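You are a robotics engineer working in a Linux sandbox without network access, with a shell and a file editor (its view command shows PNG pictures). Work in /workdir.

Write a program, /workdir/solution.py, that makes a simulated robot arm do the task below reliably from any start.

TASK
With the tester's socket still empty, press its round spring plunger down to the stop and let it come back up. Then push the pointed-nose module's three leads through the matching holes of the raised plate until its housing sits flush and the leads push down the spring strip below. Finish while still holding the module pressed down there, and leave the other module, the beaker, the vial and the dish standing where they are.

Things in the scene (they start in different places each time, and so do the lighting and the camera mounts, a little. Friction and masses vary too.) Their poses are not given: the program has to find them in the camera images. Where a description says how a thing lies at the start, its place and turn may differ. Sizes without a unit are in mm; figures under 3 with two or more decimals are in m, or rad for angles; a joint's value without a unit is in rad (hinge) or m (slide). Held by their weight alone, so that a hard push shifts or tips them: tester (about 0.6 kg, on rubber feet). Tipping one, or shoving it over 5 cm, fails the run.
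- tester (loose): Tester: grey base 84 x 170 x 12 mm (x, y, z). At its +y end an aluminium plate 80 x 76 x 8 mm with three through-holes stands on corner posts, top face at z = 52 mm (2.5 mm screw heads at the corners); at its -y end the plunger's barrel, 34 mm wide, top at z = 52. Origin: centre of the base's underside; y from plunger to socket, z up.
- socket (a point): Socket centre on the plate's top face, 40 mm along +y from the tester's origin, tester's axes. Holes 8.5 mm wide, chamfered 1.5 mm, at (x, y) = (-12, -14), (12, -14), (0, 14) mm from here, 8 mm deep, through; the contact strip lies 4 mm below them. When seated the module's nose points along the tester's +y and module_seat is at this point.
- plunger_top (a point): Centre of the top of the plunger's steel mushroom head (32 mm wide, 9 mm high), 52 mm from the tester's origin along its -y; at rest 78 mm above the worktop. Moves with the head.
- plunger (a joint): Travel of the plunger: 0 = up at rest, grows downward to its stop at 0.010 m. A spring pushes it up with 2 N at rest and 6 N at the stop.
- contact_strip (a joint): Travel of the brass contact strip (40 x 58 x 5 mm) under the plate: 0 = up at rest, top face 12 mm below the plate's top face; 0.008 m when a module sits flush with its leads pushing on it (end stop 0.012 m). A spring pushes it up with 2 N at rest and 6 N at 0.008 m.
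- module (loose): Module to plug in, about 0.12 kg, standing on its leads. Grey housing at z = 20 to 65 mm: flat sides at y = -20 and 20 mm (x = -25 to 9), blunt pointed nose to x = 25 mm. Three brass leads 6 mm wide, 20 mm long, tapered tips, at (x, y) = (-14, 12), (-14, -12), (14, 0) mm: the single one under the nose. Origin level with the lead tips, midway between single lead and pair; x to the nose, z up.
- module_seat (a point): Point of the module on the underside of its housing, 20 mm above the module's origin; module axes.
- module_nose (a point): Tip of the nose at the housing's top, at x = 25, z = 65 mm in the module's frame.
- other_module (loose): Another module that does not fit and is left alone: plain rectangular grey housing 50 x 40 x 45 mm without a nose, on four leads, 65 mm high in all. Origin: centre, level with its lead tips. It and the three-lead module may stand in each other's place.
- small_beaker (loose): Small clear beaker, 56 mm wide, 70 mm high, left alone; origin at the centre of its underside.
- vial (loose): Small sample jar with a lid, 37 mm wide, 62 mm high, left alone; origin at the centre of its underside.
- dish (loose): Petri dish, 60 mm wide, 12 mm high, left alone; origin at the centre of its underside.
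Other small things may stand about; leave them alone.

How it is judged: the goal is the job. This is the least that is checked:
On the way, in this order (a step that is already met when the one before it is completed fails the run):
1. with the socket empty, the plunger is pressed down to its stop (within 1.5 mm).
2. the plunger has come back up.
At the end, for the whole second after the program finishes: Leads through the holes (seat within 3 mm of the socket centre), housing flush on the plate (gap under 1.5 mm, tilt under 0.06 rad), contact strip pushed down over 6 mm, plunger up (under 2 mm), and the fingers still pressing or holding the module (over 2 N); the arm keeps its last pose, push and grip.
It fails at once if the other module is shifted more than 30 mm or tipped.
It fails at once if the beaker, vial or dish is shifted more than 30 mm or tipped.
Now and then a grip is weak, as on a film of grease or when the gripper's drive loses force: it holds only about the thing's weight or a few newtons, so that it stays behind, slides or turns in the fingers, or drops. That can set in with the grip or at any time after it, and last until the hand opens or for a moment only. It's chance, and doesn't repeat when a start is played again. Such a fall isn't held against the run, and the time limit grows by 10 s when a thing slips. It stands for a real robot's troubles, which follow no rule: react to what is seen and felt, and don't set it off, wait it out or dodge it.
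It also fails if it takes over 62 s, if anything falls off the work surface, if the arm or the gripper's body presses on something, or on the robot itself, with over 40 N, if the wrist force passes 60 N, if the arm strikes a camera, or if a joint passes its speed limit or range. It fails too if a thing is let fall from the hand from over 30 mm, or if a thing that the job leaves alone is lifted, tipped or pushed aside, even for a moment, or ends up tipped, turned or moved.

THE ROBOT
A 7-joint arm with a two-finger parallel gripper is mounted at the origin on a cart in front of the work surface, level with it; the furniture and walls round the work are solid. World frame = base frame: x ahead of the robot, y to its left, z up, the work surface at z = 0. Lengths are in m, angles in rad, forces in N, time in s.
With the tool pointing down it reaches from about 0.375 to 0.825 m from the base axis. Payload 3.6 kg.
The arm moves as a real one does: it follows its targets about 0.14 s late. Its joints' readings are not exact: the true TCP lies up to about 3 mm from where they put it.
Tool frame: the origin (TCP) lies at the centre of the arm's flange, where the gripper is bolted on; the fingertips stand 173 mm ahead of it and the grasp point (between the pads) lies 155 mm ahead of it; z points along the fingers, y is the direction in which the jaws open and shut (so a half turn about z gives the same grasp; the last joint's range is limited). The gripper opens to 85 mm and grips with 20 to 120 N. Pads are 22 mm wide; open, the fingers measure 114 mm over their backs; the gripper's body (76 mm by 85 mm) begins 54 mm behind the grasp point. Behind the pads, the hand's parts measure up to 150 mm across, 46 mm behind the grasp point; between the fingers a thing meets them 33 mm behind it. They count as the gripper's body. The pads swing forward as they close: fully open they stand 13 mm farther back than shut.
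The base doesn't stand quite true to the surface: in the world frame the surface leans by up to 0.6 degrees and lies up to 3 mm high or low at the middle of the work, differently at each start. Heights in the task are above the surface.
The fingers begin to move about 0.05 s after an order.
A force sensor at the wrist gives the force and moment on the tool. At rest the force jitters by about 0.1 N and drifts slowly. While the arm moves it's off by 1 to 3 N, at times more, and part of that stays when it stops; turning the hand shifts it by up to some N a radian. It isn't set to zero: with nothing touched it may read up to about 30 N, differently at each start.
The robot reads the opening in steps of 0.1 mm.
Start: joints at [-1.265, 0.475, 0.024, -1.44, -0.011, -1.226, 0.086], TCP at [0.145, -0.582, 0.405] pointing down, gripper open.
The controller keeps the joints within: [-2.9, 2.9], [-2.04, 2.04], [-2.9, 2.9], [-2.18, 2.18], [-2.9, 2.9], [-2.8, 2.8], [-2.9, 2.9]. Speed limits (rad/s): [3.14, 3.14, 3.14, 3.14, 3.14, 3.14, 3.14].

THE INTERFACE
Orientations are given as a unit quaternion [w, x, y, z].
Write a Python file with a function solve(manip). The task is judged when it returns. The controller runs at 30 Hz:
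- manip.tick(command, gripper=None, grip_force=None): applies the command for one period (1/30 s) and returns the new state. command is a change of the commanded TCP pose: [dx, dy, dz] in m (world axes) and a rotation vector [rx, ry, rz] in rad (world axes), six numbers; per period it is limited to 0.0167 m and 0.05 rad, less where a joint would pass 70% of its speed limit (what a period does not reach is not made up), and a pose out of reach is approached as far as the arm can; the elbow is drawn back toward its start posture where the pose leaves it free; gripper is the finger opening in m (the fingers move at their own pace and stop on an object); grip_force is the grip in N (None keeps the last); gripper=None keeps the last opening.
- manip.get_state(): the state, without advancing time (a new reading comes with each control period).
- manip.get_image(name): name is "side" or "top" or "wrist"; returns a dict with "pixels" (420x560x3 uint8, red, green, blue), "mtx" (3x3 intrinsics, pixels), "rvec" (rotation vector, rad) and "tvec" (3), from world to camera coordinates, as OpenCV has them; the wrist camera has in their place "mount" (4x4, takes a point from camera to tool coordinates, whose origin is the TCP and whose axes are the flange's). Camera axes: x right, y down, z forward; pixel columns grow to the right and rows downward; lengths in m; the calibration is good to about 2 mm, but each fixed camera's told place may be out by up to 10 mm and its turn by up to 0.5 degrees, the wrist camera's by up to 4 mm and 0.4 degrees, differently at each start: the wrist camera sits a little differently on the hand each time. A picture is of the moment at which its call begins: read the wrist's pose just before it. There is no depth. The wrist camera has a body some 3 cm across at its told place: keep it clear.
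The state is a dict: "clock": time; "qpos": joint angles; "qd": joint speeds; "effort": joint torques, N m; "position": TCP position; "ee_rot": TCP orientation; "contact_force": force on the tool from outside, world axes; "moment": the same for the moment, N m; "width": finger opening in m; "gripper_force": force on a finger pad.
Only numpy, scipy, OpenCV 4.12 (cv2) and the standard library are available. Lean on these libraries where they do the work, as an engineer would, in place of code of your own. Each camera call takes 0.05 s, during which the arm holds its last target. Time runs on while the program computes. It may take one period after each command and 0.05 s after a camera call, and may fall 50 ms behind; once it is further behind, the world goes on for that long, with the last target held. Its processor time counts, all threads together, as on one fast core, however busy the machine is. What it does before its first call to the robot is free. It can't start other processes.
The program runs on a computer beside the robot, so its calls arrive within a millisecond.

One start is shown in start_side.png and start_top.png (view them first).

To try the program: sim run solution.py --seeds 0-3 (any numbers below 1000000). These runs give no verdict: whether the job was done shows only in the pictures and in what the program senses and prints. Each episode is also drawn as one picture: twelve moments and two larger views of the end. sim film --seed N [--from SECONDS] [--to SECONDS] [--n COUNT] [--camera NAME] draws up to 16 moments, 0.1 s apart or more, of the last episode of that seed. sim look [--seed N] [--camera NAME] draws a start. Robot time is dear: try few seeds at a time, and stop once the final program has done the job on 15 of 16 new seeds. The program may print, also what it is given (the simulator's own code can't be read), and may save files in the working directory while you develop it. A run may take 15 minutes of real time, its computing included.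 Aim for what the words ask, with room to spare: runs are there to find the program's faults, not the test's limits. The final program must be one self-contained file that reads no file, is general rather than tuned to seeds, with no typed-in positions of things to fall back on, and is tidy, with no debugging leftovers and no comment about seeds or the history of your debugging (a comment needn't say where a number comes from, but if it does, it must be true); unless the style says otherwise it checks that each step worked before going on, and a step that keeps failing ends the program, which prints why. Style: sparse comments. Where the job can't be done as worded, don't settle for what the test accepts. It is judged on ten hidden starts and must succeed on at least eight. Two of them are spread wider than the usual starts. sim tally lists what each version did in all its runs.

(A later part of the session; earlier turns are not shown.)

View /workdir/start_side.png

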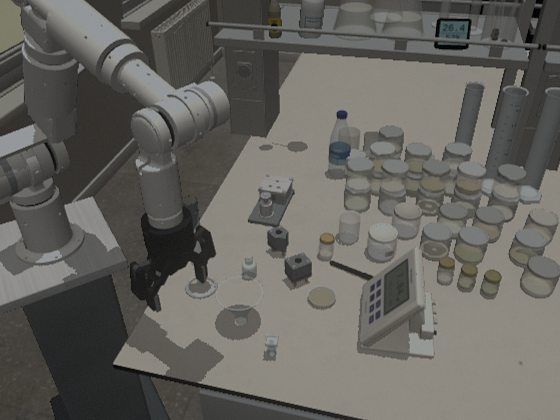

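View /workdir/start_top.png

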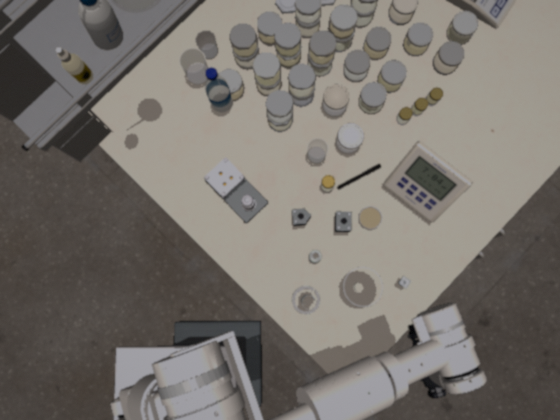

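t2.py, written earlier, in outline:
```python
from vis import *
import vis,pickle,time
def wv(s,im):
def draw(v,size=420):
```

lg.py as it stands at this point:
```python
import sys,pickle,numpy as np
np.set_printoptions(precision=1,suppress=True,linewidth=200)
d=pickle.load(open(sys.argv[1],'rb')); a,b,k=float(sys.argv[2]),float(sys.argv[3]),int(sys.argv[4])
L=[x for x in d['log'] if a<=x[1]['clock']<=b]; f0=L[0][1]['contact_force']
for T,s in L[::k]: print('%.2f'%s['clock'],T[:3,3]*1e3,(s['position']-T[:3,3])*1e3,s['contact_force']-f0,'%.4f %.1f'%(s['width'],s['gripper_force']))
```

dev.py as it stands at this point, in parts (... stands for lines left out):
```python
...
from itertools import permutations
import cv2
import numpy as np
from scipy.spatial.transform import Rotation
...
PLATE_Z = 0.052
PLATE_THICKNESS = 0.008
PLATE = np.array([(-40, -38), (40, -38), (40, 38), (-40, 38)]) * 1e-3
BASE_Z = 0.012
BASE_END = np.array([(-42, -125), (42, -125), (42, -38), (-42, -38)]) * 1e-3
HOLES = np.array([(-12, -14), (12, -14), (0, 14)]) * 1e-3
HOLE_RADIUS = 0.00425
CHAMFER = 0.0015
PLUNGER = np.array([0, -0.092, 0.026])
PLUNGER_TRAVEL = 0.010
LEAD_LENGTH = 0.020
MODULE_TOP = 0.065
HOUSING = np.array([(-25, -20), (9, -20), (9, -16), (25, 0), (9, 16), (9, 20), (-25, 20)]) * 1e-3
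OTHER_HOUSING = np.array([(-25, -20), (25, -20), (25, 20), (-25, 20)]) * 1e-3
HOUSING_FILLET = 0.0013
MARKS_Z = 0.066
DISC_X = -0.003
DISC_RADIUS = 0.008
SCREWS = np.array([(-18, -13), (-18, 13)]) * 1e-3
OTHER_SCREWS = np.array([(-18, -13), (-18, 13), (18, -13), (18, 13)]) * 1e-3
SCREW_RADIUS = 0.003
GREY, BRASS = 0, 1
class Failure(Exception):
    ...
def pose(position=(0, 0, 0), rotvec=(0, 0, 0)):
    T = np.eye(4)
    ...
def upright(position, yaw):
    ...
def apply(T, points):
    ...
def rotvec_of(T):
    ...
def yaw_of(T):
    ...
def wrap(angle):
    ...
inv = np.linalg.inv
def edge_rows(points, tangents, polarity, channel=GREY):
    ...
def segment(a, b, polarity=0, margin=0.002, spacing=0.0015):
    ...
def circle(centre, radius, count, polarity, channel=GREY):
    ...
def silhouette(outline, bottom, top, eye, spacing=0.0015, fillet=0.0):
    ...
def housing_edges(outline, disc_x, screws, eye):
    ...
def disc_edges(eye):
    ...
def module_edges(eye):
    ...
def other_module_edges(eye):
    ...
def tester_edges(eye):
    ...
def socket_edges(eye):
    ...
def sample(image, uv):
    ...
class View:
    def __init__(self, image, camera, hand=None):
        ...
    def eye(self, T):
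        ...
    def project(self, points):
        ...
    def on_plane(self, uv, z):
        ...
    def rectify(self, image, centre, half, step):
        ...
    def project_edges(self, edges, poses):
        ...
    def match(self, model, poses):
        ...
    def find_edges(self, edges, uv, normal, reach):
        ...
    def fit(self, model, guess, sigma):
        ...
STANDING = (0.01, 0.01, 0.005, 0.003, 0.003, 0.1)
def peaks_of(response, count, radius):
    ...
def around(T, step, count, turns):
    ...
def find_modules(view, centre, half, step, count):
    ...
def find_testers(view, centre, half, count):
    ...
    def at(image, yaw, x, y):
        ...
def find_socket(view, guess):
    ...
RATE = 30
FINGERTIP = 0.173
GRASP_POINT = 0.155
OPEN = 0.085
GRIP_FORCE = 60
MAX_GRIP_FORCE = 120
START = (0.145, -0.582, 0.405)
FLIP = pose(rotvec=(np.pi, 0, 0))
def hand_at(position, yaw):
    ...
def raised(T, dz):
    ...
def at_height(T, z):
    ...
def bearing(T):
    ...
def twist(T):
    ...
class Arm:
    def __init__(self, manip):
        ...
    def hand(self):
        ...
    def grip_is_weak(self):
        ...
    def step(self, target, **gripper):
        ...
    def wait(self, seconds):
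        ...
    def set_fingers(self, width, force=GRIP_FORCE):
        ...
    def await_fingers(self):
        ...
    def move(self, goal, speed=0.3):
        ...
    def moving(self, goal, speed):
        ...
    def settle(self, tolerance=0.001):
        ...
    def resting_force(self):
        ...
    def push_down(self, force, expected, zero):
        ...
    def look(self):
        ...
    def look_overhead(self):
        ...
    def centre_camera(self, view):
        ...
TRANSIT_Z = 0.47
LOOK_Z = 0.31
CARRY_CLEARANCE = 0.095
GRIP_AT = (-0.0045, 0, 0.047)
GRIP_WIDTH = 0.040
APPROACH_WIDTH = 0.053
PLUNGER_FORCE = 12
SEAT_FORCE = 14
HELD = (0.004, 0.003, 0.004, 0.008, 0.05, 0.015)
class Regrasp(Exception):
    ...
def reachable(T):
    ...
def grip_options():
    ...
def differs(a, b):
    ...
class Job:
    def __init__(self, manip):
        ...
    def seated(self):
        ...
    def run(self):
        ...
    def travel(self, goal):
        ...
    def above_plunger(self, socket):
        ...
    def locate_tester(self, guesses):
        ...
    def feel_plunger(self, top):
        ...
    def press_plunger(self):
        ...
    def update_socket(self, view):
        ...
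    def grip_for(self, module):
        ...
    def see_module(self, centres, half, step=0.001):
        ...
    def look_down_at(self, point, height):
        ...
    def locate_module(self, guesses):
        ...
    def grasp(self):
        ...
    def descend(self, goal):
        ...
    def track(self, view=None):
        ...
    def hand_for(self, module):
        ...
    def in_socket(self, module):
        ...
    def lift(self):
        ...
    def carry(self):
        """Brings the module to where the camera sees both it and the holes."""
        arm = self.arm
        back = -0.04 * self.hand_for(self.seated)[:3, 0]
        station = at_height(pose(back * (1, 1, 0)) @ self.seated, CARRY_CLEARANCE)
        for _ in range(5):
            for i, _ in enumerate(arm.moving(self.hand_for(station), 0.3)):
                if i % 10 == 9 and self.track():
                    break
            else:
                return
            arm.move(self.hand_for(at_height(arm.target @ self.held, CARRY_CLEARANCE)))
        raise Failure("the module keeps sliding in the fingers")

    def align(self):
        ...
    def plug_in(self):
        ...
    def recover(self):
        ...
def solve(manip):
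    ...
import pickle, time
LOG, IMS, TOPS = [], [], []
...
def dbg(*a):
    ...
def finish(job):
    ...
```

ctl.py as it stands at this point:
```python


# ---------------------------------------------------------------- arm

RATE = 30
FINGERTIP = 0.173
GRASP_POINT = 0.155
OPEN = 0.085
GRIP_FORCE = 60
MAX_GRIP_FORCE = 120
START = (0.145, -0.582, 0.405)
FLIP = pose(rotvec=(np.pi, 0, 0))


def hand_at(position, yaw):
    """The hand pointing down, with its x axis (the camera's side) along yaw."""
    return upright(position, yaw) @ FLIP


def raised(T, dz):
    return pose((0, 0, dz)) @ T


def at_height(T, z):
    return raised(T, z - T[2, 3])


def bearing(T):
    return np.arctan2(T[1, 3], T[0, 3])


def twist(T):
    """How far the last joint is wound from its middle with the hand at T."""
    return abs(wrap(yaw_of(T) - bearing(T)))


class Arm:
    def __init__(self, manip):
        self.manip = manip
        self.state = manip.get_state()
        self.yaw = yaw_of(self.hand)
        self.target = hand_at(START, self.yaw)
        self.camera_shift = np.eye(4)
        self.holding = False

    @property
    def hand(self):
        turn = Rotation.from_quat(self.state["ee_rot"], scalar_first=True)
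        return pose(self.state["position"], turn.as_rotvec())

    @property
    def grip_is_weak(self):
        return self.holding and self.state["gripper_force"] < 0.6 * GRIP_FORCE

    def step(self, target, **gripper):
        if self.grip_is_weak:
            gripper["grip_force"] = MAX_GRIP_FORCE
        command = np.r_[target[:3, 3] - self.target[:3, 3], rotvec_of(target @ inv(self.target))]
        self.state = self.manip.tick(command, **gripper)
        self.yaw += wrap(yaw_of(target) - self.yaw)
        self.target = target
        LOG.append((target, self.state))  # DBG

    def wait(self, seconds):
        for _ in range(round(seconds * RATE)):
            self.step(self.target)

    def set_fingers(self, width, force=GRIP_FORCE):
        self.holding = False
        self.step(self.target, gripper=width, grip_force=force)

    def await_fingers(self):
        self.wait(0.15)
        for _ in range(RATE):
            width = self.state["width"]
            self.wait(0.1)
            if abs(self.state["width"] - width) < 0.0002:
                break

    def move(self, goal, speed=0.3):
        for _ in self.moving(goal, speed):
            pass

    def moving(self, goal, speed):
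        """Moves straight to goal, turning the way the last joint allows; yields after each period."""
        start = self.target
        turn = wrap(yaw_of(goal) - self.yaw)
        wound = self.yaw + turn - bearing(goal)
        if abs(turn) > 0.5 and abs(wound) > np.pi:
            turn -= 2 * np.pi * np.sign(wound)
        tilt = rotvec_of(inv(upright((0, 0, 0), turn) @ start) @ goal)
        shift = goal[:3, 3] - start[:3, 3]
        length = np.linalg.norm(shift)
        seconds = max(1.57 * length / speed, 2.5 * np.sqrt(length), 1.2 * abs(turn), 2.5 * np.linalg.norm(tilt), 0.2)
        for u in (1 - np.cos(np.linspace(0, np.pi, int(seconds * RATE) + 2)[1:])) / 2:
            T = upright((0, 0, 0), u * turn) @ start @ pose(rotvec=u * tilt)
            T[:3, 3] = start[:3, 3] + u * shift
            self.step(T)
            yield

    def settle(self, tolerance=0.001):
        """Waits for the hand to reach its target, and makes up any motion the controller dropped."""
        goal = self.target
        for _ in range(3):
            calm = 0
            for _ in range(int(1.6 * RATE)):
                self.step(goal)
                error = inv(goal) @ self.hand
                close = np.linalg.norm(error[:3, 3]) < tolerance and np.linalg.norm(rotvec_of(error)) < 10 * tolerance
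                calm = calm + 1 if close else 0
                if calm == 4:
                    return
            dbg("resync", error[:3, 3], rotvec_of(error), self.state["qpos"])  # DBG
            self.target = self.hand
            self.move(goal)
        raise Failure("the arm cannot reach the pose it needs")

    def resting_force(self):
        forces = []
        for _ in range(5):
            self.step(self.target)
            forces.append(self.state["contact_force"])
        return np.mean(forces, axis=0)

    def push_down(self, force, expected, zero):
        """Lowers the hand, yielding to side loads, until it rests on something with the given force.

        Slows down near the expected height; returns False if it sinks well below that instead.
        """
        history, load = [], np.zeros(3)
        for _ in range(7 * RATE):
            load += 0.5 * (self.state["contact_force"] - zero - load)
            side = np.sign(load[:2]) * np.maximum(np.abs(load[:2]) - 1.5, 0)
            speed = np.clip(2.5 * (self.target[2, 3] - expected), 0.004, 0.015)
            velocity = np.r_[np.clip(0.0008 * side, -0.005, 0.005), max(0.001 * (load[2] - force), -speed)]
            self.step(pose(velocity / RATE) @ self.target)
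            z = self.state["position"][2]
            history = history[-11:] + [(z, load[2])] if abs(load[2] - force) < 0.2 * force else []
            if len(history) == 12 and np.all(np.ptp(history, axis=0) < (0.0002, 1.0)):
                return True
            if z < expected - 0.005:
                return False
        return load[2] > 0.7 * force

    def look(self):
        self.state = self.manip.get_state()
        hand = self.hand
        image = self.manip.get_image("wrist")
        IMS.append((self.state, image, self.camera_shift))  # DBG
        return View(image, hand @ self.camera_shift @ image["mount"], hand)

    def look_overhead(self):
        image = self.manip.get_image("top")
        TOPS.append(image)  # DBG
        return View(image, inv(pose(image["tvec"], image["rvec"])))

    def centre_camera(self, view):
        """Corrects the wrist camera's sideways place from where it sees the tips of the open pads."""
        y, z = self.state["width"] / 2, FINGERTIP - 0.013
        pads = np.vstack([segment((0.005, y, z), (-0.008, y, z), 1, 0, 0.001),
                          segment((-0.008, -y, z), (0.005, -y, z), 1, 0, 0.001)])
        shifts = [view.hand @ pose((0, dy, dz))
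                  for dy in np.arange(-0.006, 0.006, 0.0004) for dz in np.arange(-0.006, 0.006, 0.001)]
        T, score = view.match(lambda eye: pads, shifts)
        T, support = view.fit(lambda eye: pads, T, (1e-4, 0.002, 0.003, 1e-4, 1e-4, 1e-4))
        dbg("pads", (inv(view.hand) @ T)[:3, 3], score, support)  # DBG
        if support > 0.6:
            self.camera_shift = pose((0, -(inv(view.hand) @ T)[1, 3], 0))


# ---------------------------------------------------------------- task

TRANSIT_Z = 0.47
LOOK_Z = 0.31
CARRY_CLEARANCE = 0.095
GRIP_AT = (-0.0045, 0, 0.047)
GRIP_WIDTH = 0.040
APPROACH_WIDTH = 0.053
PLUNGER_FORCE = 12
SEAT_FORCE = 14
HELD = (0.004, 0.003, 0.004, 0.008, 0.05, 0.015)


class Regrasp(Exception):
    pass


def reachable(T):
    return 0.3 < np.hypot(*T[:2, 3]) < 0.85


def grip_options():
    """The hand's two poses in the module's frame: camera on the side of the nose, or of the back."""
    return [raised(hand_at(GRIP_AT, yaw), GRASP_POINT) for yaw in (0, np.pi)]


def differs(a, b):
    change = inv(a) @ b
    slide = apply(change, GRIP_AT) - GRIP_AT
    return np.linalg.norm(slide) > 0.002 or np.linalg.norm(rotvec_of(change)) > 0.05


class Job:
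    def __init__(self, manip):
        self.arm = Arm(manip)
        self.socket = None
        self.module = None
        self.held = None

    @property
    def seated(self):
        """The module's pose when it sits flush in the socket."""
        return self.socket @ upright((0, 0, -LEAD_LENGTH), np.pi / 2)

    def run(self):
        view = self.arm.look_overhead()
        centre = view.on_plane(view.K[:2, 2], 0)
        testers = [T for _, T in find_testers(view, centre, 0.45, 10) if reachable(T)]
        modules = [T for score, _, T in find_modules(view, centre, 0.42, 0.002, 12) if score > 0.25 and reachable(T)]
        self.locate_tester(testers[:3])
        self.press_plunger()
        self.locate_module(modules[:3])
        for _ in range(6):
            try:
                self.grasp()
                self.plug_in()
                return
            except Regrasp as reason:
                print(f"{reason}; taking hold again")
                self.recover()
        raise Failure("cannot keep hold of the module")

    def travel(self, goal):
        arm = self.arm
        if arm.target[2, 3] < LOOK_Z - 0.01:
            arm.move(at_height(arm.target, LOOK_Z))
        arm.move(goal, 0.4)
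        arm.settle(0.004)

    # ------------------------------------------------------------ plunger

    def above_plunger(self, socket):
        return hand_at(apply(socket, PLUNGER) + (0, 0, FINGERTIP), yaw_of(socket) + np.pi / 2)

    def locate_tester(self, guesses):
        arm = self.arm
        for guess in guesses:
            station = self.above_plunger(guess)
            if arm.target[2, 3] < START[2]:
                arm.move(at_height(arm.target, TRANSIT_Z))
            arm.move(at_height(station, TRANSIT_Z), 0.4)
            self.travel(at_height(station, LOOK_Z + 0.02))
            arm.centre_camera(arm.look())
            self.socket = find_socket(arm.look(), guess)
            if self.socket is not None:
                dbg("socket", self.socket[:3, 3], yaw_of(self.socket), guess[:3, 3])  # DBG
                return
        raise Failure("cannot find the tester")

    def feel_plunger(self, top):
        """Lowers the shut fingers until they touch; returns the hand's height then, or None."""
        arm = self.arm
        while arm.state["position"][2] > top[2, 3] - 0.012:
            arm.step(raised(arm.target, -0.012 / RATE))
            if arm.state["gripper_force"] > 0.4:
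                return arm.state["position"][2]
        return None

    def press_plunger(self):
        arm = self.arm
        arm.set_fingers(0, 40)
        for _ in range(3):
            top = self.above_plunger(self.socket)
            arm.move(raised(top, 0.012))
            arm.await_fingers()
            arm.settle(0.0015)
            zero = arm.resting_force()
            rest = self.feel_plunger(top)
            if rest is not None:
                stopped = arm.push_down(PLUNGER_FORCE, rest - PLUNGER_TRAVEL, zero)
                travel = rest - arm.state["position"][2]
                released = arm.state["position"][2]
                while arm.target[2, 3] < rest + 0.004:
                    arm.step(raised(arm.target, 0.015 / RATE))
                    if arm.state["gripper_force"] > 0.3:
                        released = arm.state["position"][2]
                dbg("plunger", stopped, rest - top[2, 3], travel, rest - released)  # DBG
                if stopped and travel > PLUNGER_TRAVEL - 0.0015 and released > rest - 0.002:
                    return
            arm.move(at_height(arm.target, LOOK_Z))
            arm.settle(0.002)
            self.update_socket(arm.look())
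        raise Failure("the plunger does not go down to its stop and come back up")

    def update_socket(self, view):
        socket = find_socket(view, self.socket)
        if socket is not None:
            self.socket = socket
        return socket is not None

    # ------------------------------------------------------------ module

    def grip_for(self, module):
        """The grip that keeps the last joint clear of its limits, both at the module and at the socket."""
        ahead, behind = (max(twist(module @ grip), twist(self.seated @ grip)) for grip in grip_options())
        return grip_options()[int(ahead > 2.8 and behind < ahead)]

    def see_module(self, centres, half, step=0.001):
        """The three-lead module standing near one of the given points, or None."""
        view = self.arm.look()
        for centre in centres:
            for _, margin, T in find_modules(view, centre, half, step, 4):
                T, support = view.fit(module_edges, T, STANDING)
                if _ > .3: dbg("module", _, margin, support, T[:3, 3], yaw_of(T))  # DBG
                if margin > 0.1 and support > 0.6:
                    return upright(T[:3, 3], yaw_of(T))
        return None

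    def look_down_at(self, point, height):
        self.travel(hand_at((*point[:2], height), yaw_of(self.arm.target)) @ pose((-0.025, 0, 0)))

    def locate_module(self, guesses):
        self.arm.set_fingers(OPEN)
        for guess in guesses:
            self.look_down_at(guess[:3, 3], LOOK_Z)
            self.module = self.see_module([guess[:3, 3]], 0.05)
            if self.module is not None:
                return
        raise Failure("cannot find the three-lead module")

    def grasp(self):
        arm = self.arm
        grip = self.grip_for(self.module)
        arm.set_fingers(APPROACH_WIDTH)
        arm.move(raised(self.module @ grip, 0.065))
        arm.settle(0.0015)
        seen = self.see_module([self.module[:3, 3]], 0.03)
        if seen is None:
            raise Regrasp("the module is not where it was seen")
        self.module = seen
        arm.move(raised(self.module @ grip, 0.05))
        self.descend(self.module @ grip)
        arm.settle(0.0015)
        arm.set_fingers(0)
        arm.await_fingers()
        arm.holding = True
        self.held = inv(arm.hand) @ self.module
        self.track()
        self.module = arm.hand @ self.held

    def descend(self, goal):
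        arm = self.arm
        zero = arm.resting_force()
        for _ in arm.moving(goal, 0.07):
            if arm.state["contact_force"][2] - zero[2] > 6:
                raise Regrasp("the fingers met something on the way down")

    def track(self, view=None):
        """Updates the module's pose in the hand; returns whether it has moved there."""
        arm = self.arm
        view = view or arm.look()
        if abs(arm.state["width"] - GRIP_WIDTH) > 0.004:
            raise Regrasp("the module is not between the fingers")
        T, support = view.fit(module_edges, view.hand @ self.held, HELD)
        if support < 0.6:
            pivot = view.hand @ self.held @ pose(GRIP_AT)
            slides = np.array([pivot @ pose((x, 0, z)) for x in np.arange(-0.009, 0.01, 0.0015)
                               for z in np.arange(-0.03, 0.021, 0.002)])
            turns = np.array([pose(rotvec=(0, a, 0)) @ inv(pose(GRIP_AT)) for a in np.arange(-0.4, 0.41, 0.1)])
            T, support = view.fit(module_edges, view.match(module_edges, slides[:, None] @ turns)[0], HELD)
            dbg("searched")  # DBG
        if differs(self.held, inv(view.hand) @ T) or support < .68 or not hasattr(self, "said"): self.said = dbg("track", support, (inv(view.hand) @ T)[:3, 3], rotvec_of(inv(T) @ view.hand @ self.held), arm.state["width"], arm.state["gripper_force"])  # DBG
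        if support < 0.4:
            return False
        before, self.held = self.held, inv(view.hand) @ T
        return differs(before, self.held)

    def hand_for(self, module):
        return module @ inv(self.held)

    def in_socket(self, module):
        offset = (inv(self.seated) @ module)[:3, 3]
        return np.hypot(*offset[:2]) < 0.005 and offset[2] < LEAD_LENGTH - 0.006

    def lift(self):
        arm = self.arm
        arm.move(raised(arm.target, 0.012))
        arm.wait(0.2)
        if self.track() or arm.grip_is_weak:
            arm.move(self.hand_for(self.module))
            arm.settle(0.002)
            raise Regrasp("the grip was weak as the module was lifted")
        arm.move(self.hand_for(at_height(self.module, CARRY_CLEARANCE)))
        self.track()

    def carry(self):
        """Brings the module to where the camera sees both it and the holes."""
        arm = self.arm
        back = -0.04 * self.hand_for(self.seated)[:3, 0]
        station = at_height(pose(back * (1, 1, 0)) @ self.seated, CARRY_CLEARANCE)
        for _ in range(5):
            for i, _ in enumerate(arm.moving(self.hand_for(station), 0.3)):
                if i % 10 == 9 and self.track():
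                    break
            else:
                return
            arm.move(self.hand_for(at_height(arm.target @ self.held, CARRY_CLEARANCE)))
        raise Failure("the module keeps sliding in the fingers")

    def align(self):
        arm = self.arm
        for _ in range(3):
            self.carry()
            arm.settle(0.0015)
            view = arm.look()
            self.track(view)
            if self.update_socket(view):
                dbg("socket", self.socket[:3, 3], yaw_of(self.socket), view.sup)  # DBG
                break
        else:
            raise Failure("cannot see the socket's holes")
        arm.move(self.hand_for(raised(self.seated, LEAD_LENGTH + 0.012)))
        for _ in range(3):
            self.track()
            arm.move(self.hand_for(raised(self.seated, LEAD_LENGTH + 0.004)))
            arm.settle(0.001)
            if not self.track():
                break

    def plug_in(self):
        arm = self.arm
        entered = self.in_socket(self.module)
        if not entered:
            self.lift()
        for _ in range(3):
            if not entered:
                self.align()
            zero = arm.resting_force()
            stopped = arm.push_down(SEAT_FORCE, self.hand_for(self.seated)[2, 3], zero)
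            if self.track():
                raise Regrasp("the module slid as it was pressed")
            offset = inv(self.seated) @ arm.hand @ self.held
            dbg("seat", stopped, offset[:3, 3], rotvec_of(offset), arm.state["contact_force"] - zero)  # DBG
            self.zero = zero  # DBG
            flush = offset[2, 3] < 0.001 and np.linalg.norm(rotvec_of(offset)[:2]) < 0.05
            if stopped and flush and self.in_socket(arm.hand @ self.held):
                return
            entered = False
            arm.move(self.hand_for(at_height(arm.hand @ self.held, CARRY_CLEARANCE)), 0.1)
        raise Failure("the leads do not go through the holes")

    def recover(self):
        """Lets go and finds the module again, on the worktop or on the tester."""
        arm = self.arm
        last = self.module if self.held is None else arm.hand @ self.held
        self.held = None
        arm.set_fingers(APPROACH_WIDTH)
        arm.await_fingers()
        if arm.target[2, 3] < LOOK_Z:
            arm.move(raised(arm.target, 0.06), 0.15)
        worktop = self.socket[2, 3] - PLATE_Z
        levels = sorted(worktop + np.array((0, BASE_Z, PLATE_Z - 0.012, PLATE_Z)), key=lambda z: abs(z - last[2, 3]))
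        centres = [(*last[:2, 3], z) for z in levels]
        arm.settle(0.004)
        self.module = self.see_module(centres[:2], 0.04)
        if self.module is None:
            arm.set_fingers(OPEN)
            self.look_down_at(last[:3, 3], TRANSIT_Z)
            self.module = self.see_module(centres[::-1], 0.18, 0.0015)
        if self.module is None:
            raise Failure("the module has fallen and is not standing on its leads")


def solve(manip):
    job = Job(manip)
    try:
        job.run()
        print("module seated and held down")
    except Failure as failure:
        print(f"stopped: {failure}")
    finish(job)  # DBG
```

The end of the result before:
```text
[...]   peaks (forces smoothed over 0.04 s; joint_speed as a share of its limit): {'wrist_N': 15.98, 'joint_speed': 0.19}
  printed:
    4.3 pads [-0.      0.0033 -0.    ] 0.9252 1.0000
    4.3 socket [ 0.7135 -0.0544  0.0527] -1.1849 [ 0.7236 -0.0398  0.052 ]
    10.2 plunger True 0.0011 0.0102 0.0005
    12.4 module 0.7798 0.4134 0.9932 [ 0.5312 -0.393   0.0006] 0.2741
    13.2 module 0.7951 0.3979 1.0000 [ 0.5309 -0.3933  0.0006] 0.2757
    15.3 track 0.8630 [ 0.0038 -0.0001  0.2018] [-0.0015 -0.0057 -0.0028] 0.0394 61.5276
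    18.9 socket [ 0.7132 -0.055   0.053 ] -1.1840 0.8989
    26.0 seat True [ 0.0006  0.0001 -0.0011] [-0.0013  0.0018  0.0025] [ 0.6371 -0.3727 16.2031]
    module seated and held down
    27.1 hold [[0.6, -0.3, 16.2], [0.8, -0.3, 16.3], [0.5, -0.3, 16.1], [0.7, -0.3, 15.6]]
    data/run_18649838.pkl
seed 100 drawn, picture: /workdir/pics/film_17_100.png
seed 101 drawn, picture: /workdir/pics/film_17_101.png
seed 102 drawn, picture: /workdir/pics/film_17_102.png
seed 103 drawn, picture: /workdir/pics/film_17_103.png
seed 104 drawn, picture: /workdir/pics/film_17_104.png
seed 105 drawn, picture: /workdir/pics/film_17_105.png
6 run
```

```bash
cd /workdir; python3 - <<'E'
s=open('dev.py').read()
s=s.replace("                if i % 10 == 9 and self.track():","""                if i == 22 and not hasattr(self, 'dropped'):
                    self.dropped = 1; arm.step(arm.target, gripper=0.044); arm.wait(.25); arm.step(arm.target, gripper=0)
                if i % 10 == 9 and self.track():""")
open('drop.py','w').write(s)
from t2 import *
I=pickle.load(open('data/run_18596908.pkl','rb'))['ims']; k=[i for i,x in enumerate(I) if x[0]['gripper_force']>50]
cv2.imwrite('m.png',np.hstack([cv2.resize(I[i][1]['pixels'][100:,160:460,::-1],None,fx=2,fy=2) for i in (k[0],k[-4],k[-1])]))
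E
sim run drop.py --seeds 100-103 | grep -v -e pads -e plunger
```

View /workdir/m.png

```text
seed 100: ran (28.2 s, 0.7 s of it while the program computed)
  peaks (forces smoothed over 0.04 s; joint_speed as a share of its limit): {'wrist_N': 14.33, 'joint_speed': 0.38}
  printed:
    3.8 socket [ 0.5864 -0.1353  0.0496] -1.5622 [ 0.5866 -0.1484  0.052 ]
    11.7 module 0.7153 0.3728 0.9384 [ 0.4549 -0.3537 -0.0017] -0.9557
    13.9 module 0.7446 0.4077 0.9932 [ 0.4561 -0.3513 -0.0018] -0.9534
    16.0 track 0.9521 [0.0038 0.0001 0.202 ] [ 0.0032 -0.0041  0.001 ] 0.0394 61.4489
    the grip was weak as the module was lifted; taking hold again
    18.4 module 0.7665 0.4159 0.9932 [ 0.4564 -0.351  -0.0017] -0.9584
    18.9 module 0.7602 0.4137 0.9932 [ 0.4565 -0.3511 -0.0019] -0.9558
    the module is not between the fingers; taking hold again
    stopped: the module has fallen and is not standing on its leads
    data/run_18748872.pkl
seed 101: ran (26.81 s, 0.78 s of it while the program computed)
  peaks (forces smoothed over 0.04 s; joint_speed as a share of its limit): {'wrist_N': 12.68, 'joint_speed': 0.38}
  printed:
    4.3 socket [ 0.6947 -0.0518  0.051 ] -1.1176 [ 0.6976 -0.0524  0.052 ]
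    12.3 module 0.7859 0.4205 0.9726 [ 0.4429 -0.4069 -0.0028] 2.7623
    17.6 module 0.7907 0.4001 0.9932 [ 0.4469 -0.4071 -0.0029] 2.7676
    19.6 track 0.9452 [0.0043 0.0001 0.201 ] [ 0.0009 -0.0094  0.0004] 0.0394 61.6104
    the module is not between the fingers; taking hold again
    25.1 module 0.6047 -0.1969 0.5822 [ 0.3777 -0.2517  0.005 ] 0.6700
    25.1 module 0.6030 -0.0663 0.5616 [ 0.3787 -0.2535  0.0099] 0.6737
    25.1 module 0.3179 0.0580 0.3699 [ 0.6394 -0.5404  0.0074] -2.0421
    25.1 module 0.3393 0.0514 0.2534 [ 0.3789 -0.27    0.0412] -2.0519
    25.1 module 0.3266 0.0268 0.2945 [ 0.3793 -0.2728  0.0498] -1.9737
    stopped: the module has fallen and is not standing on its leads
    data/run_18733156.pkl
seed 102: ran (40.98 s, 0.36 s of it while the program computed)
  peaks (forces smoothed over 0.04 s; joint_speed as a share of its limit): {'wrist_N': 13.77, 'joint_speed': 0.37}
  printed:
    4.2 socket [ 0.6832 -0.0885  0.0469] -1.3535 [ 0.6968 -0.0791  0.052 ]
    11.6 module 0.4889 -0.1406 0.6233 [ 0.4094 -0.24   -0.005 ] -2.8155
    12.8 module 0.6758 0.3214 1.0000 [ 0.5161 -0.3114 -0.0057] -2.9300
    17.0 module 0.7119 0.4567 0.9932 [ 0.5131 -0.3119 -0.0068] -2.9367
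    19.1 track 0.7329 [0.0041 0.0002 0.201 ] [ 0.0062 -0.0004 -0.0011] 0.0394 60.9264
    the module is not between the fingers; taking hold again
    24.5 module 0.6354 0.2578 0.8562 [ 0.5235 -0.289  -0.0061] -2.6278
    26.1 module 0.7148 0.3675 0.9589 [ 0.5236 -0.2895 -0.0067] -2.6274
    32.3 track 0.6781 [0.0043 0.0003 0.2029] [0.0002 0.0009 0.0026] 0.0394 60.8237
    33.8 socket [ 0.6831 -0.0886  0.0466] -1.3551 0.9215
    38.5 seat True [ 0.0004 -0.0003 -0.0011] [-0.0014  0.0007  0.0024] [-1.7122  1.0319 13.6312]
    module seated and held down
    39.6 hold [[-1.8, 1.1, 13.5], [-2.3, 1.2, 13.8], [-2.6, 1.1, 14.1], [-2.9, 1.2, 14.2]]
    data/run_18761786.pkl
seed 103: ran (23.97 s, 0.68 s of it while the program computed)
  peaks (forces smoothed over 0.04 s; joint_speed as a share of its limit): {'wrist_N': 15.49, 'joint_speed': 0.36}
  printed:
    3.9 socket [ 0.6453 -0.1242  0.0488] -0.9086 [ 0.6475 -0.1043  0.052 ]
    11.7 module 0.6730 0.3239 0.9932 [ 0.451  -0.3179 -0.0047] -1.2651
    14.8 module 0.7695 0.4152 0.9932 [ 0.4518 -0.3147 -0.0047] -1.2630
    16.9 track 0.9110 [ 0.0043 -0.      0.2012] [ 0.001  -0.0053  0.0084] 0.0394 61.3386
    the module is not between the fingers; taking hold again
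    22.3 module 0.5633 -0.1823 0.6370 [ 0.4884 -0.4085 -0.0008] -2.6546
    22.3 module 0.5550 -0.1064 0.6164 [ 0.4886 -0.4072  0.0033] -2.6614
    22.3 module 0.4089 0.1673 0.3904 [ 0.49   -0.4007  0.024 ] -2.6620
    22.3 module 0.3254 0.0778 0.3356 [ 0.4966 -0.3869  0.0504] 1.8095
    stopped: the module has fallen and is not standing on its leads
    data/run_18731021.pkl
seed 100 drawn, picture: /workdir/pics/film_21_100.png
seed 101 drawn, picture: /workdir/pics/film_21_101.png
seed 102 drawn, picture: /workdir/pics/film_21_102.png
seed 103 drawn, picture: /workdir/pics/film_21_103.png
4 run
```

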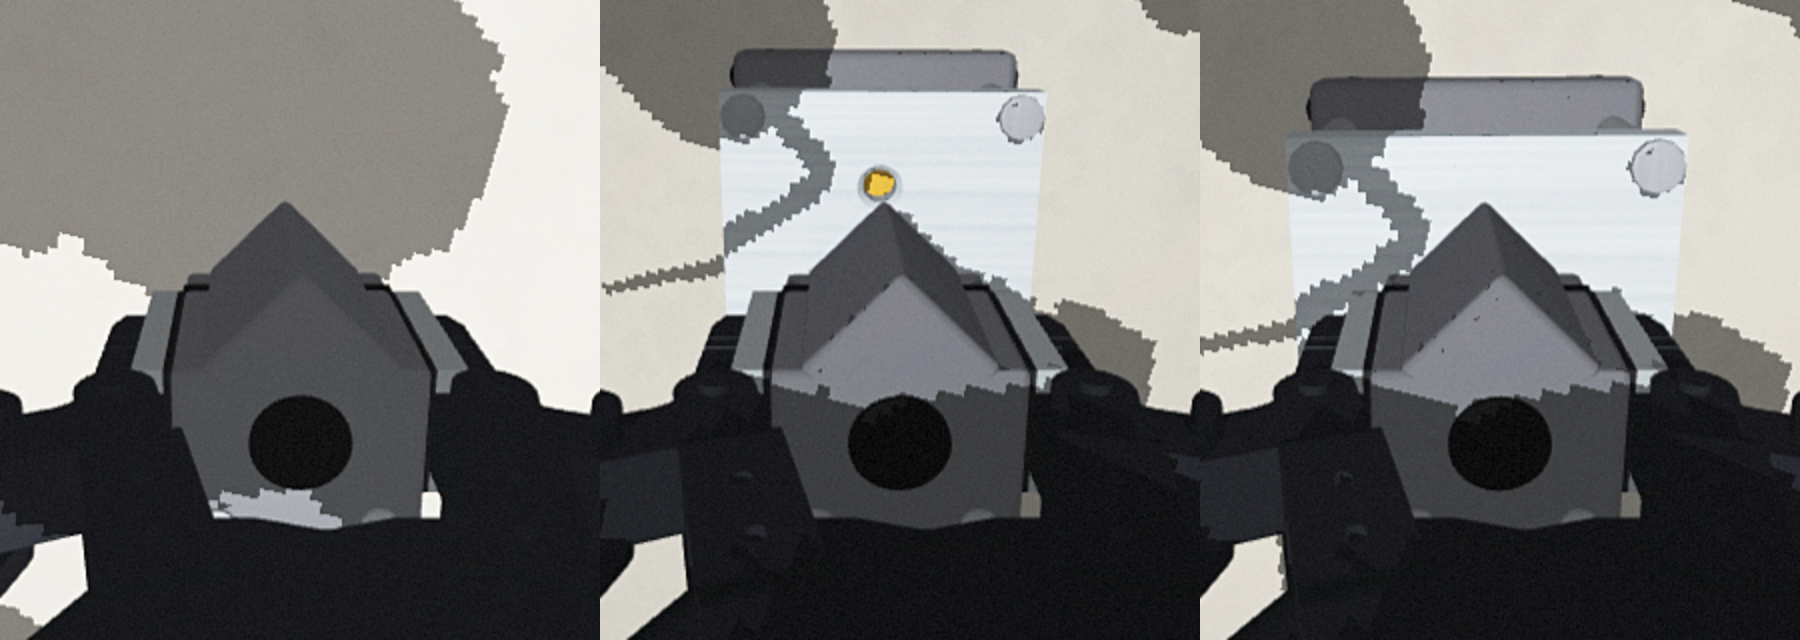

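```bash
cd /workdir; python3 - <<'E'
from t2 import *
ims=[]
for f in ('18748872','18733156','18731021'):
    I=pickle.load(open(f'data/run_{f}.pkl','rb'))['ims']; ims.append([I[-3][1]['pixels'][...,::-1],I[-1][1]['pixels'][...,::-1]])
cv2.imwrite('m.png',np.hstack([np.vstack(i) for i in ims]))
E
python3 lg.py data/run_18748872.pkl 15.8 17.2 1
```

View /workdir/m.png

```text
15.80 [ 453.4 -347.6  200.2] [ 0.4 -0.1 -0.1] [0. 0. 0.] 0.0531 0.0
15.83 [ 453.4 -347.6  200.2] [ 0.4 -0.1 -0.2] [-0.1 -0.1  0. ] 0.0516 0.0
15.87 [ 453.4 -347.6  200.2] [ 0.4 -0.1 -0.3] [-0.1  0.1  0.1] 0.0471 0.0
15.90 [ 453.4 -347.6  200.2] [ 0.4 -0.1 -0.4] [0.1 0.1 0.1] 0.0423 0.0
15.93 [ 453.4 -347.6  200.2] [ 0.4 -0.2 -0.3] [0.5 0.3 3. ] 0.0394 61.0
15.97 [ 453.4 -347.6  200.2] [ 0.4 -0.2 -0.4] [0.2 0.5 6.1] 0.0394 61.3
16.00 [ 453.4 -347.6  200.2] [ 0.4 -0.2 -0.4] [0.1 0.5 5.3] 0.0394 61.4
16.03 [ 453.4 -347.6  200.2] [ 0.5 -0.2 -0.4] [0.1 0.5 6.9] 0.0394 61.4
16.12 [ 453.4 -347.6  200.5] [ 0.6 -0.2 -0.8] [0.1 0.7 8.3] 0.0394 61.6
16.15 [ 453.4 -347.6  201.6] [ 0.6 -0.2 -1.9] [0.2 0.4 8.7] 0.0394 61.6
16.18 [ 453.4 -347.6  203.2] [ 0.6 -0.2 -3.5] [0.2 0.6 9. ] 0.0394 61.7
16.22 [ 453.4 -347.6  205.1] [ 0.7 -0.2 -5.4] [0.3 0.7 9.3] 0.0394 61.7
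16.25 [ 453.4 -347.6  207.2] [ 0.7 -0.2 -7.5] [-0.1  0.2  5.3] 0.0394 61.8
16.28 [ 453.4 -347.6  209.2] [ 0.7 -0.2 -9.2] [-0.1 -0.2 -1.5] 0.0394 61.1
16.32 [ 453.4 -347.6  210.8] [  0.6  -0.2 -10.1] [ 0.4 -0.1 -2.2] 0.0394 61.0
16.35 [ 453.4 -347.6  211.8] [ 0.3 -0.  -9.9] [ 0.2  0.4 -1.6] 0.0394 61.0
16.38 [ 453.4 -347.6  212.2] [ 0.   0.2 -8.6] [-0.3  0.4 -1.4] 0.0394 61.0
16.42 [ 453.4 -347.6  212.2] [-0.2  0.3 -7. ] [ 0.3  0.  -1.3] 0.0394 61.0
16.45 [ 453.4 -347.6  212.2] [-0.4  0.4 -5.6] [ 0.3  0.1 -0.9] 0.0394 61.0
16.48 [ 453.4 -347.6  212.2] [-0.5  0.4 -4.5] [-0.1  0.2 -0.8] 0.0394 60.7
16.52 [ 453.4 -347.6  212.2] [-0.5  0.5 -3.7] [-0.1  0.4 -1.2] 0.0394 60.7
16.55 [ 453.4 -347.6  212.2] [-0.6  0.5 -3.1] [ 0.3  0.2 -0.9] 0.0396 44.5
16.58 [ 453.4 -347.6  212.2] [-0.5  0.5 -2.6] [-0.   0.4 -1.2] 0.0397 24.3
16.67 [ 453.5 -347.6  211.8] [-0.5  0.4 -1.5] [ 0.   0.3 -1.4] 0.0398 19.0
16.70 [ 453.5 -347.6  210.7] [-0.5  0.4 -0.2] [ 0.3  0.2 -1.5] 0.0398 18.9
16.73 [ 453.5 -347.6  209. ] [-0.5  0.3  1.5] [-0.   0.2 -1.5] 0.0398 18.9
16.77 [ 453.5 -347.6  207. ] [-0.5  0.3  3.5] [ 0.   0.1 -1.7] 0.0398 18.8
16.80 [ 453.6 -347.5  204.8] [-0.4  0.3  5.6] [ 0.3  0.1 -1.5] 0.0398 18.8
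16.83 [ 453.6 -347.5  202.7] [-0.3  0.2  7.7] [ 0.1  0.4 -1.6] 0.0398 18.8
16.87 [ 453.7 -347.5  201. ] [ 0. -0.  9.] [-0.8  0.8 -1.2] 0.0398 18.8
16.90 [ 453.7 -347.5  199.9] [ 0.7 -0.4  9.1] [-0.  -0.1 -1. ] 0.0398 18.8
16.93 [ 453.7 -347.5  199.6] [ 1.2 -0.7  8.1] [ 0.1  0.8 -0.7] 0.0398 18.8
16.97 [ 453.7 -347.5  199.6] [ 1.6 -0.9  6.6] [ 0.1 -0.3 -1.1] 0.0398 18.8
17.00 [ 453.7 -347.5  199.6] [ 1.7 -0.9  5.1] [ 0.4  0.1 -1.2] 0.0398 18.8
17.03 [ 453.7 -347.5  199.6] [ 1.6 -0.9  3.9] [-0.2  0.1 -1.2] 0.0398 18.8
17.07 [ 453.7 -347.5  199.6] [ 1.5 -0.7  3. ] [-0.5  0.1 -1.6] 0.0398 18.8
17.10 [ 453.7 -347.5  199.6] [ 1.3 -0.6  2.3] [-0.4  0.1 -1.2] 0.0398 18.8
17.13 [ 453.7 -347.5  199.6] [ 1.1 -0.5  1.7] [-0.   0.4 -0.9] 0.0398 18.8
17.17 [ 453.7 -347.5  199.6] [ 0.9 -0.4  1.3] [-0.2  0.3 -1.6] 0.0398 18.8
17.20 [ 453.7 -347.5  199.6] [ 0.7 -0.3  1. ] [-0.3  0.  -1.5] 0.0398 18.8
```

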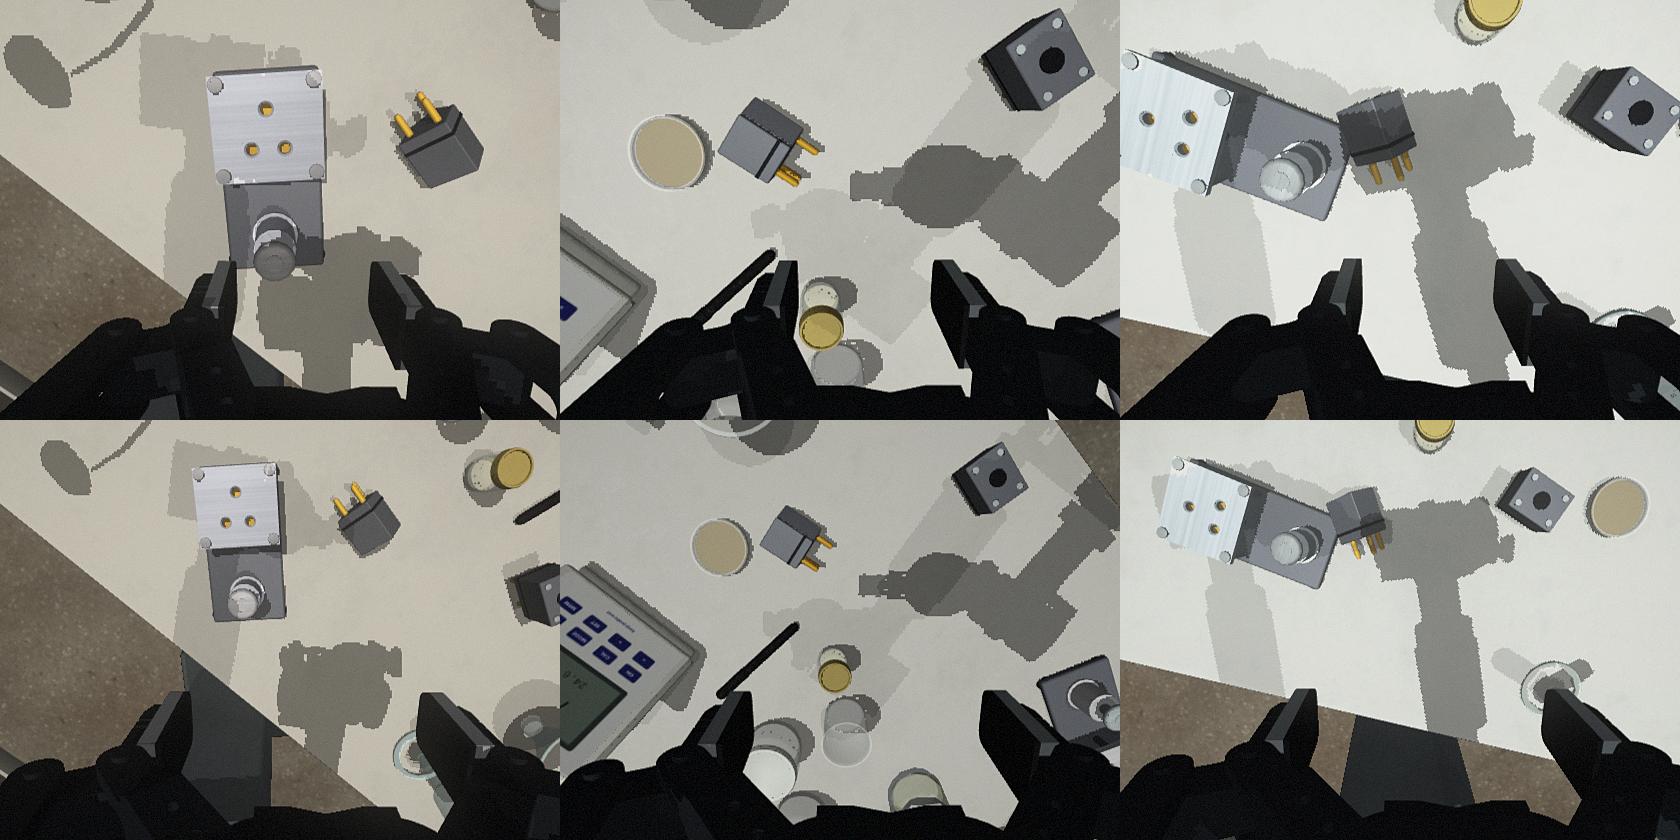

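```bash
cd /workdir; python3 - <<'E'
def R(a,b):
    global s
    assert a in s,a
    s=s.replace(a,b)
def between(a,b,new):
    global s
    i=s.index(a); j=s.index(b,i); s=s[:i]+new+s[j:]
s=open('ctl.py').read()
R("self.camera_shift = pose((0, -(inv(view.hand) @ T)[1, 3], 0))","self.camera_shift = pose((inv(view.hand) @ T)[:3, 3] * (0, -1, -1)) @ self.camera_shift")
R("camera's sideways place from","camera's sideways place and height from")
between("    def descend","    def track","")
R("        self.descend(self.module @ grip)\n","""        if not arm.descend(self.module @ grip):
            raise Regrasp("the fingers met something on the way down")
""")
R("    def push_down",'''    def descend(self, goal):
        """Moves down to goal; stops short and returns False if the hand meets something."""
        zero = self.resting_force()
        for _ in self.moving(goal, 0.07):
            if self.state["contact_force"][2] - zero[2] > 6:
                self.step(at_height(self.target, self.state["position"][2]))
                return False
        return True

    def push_down''')
between("    def lift","    def carry",'''    def lift(self):
        arm = self.arm
        for height in (self.module[2, 3] + 0.012, CARRY_CLEARANCE):
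            arm.move(self.hand_for(at_height(self.module, height)))
            arm.wait(0.2)
            if self.track() or arm.grip_is_weak:
                arm.move(self.hand_for(raised(self.module, 0.01)), 0.15)
                self.track()
                arm.descend(self.hand_for(self.module))
                arm.settle(0.002)
                raise Regrasp("the grip was weak as the module was lifted")

''')
R("for _, margin, T in find_modules(view, centre, half, step, 4)","for _, margin, T in find_modules(view, centre, half, step, 4)")
open('ctl.py','w').write(s)
E
cat vis.py ctl.py dbg.py > dev.py; cat dev.py > tw.py; cat >> tw.py <<'E'
def solve(manip):
    a=Arm(manip)
    a.move(hand_at((.62,-.15,.47),0),.4)
    b=np.arctan2(-.15,.62)
    for t in (-2.9,-3.12):
        a.move(hand_at((.62,-.15,.36),b+t)); 
        try: a.settle()
        except Failure as e: print(e)
        for i in range(3):
            a.wait(.7); e=inv(a.target)@a.hand; dbg(t,e[:3,3],rotvec_of(e),a.state['qpos'])
E
sim run tw.py --seeds 2
```

```text
seed 2: ran (13.03 s)
  peaks (forces smoothed over 0.04 s; joint_speed as a share of its limit): {'wrist_N': 1.79, 'joint_speed': 0.48}
  printed:
    7.4 -2.9000 [-0.0004 -0.      0.0003] [-0.     -0.0001  0.0054] [ 0.0109  0.6618 -0.3107 -1.3061  0.2027 -1.2042  2.8325]
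    8.1 -2.9000 [-0.0005 -0.      0.0006] [0.     0.0002 0.0051] [ 0.0109  0.6623 -0.3107 -1.3061  0.2027 -1.2039  2.8322]
    8.8 -2.9000 [-0.0005 -0.      0.0006] [0.     0.0002 0.0051] [ 0.0109  0.6623 -0.3107 -1.3061  0.2027 -1.2039  2.8322]
    10.3 -3.1200 [-0.0003  0.      0.0003] [-0.0002  0.0006  0.0051] [ 0.1585  0.7779 -0.6392 -1.2379  0.4544 -1.2672  2.8892]
    11.0 -3.1200 [-0.0004 -0.      0.0003] [-0.0001 -0.      0.0052] [ 0.1585  0.7779 -0.6392 -1.2379  0.4544 -1.2666  2.8892]
    11.7 -3.1200 [-0.0004 -0.      0.0003] [-0.     -0.      0.0052] [ 0.1585  0.7779 -0.6392 -1.2379  0.4544 -1.2666  2.8892]
seed 2 drawn, picture: /workdir/pics/film_22_2.png
1 run
```

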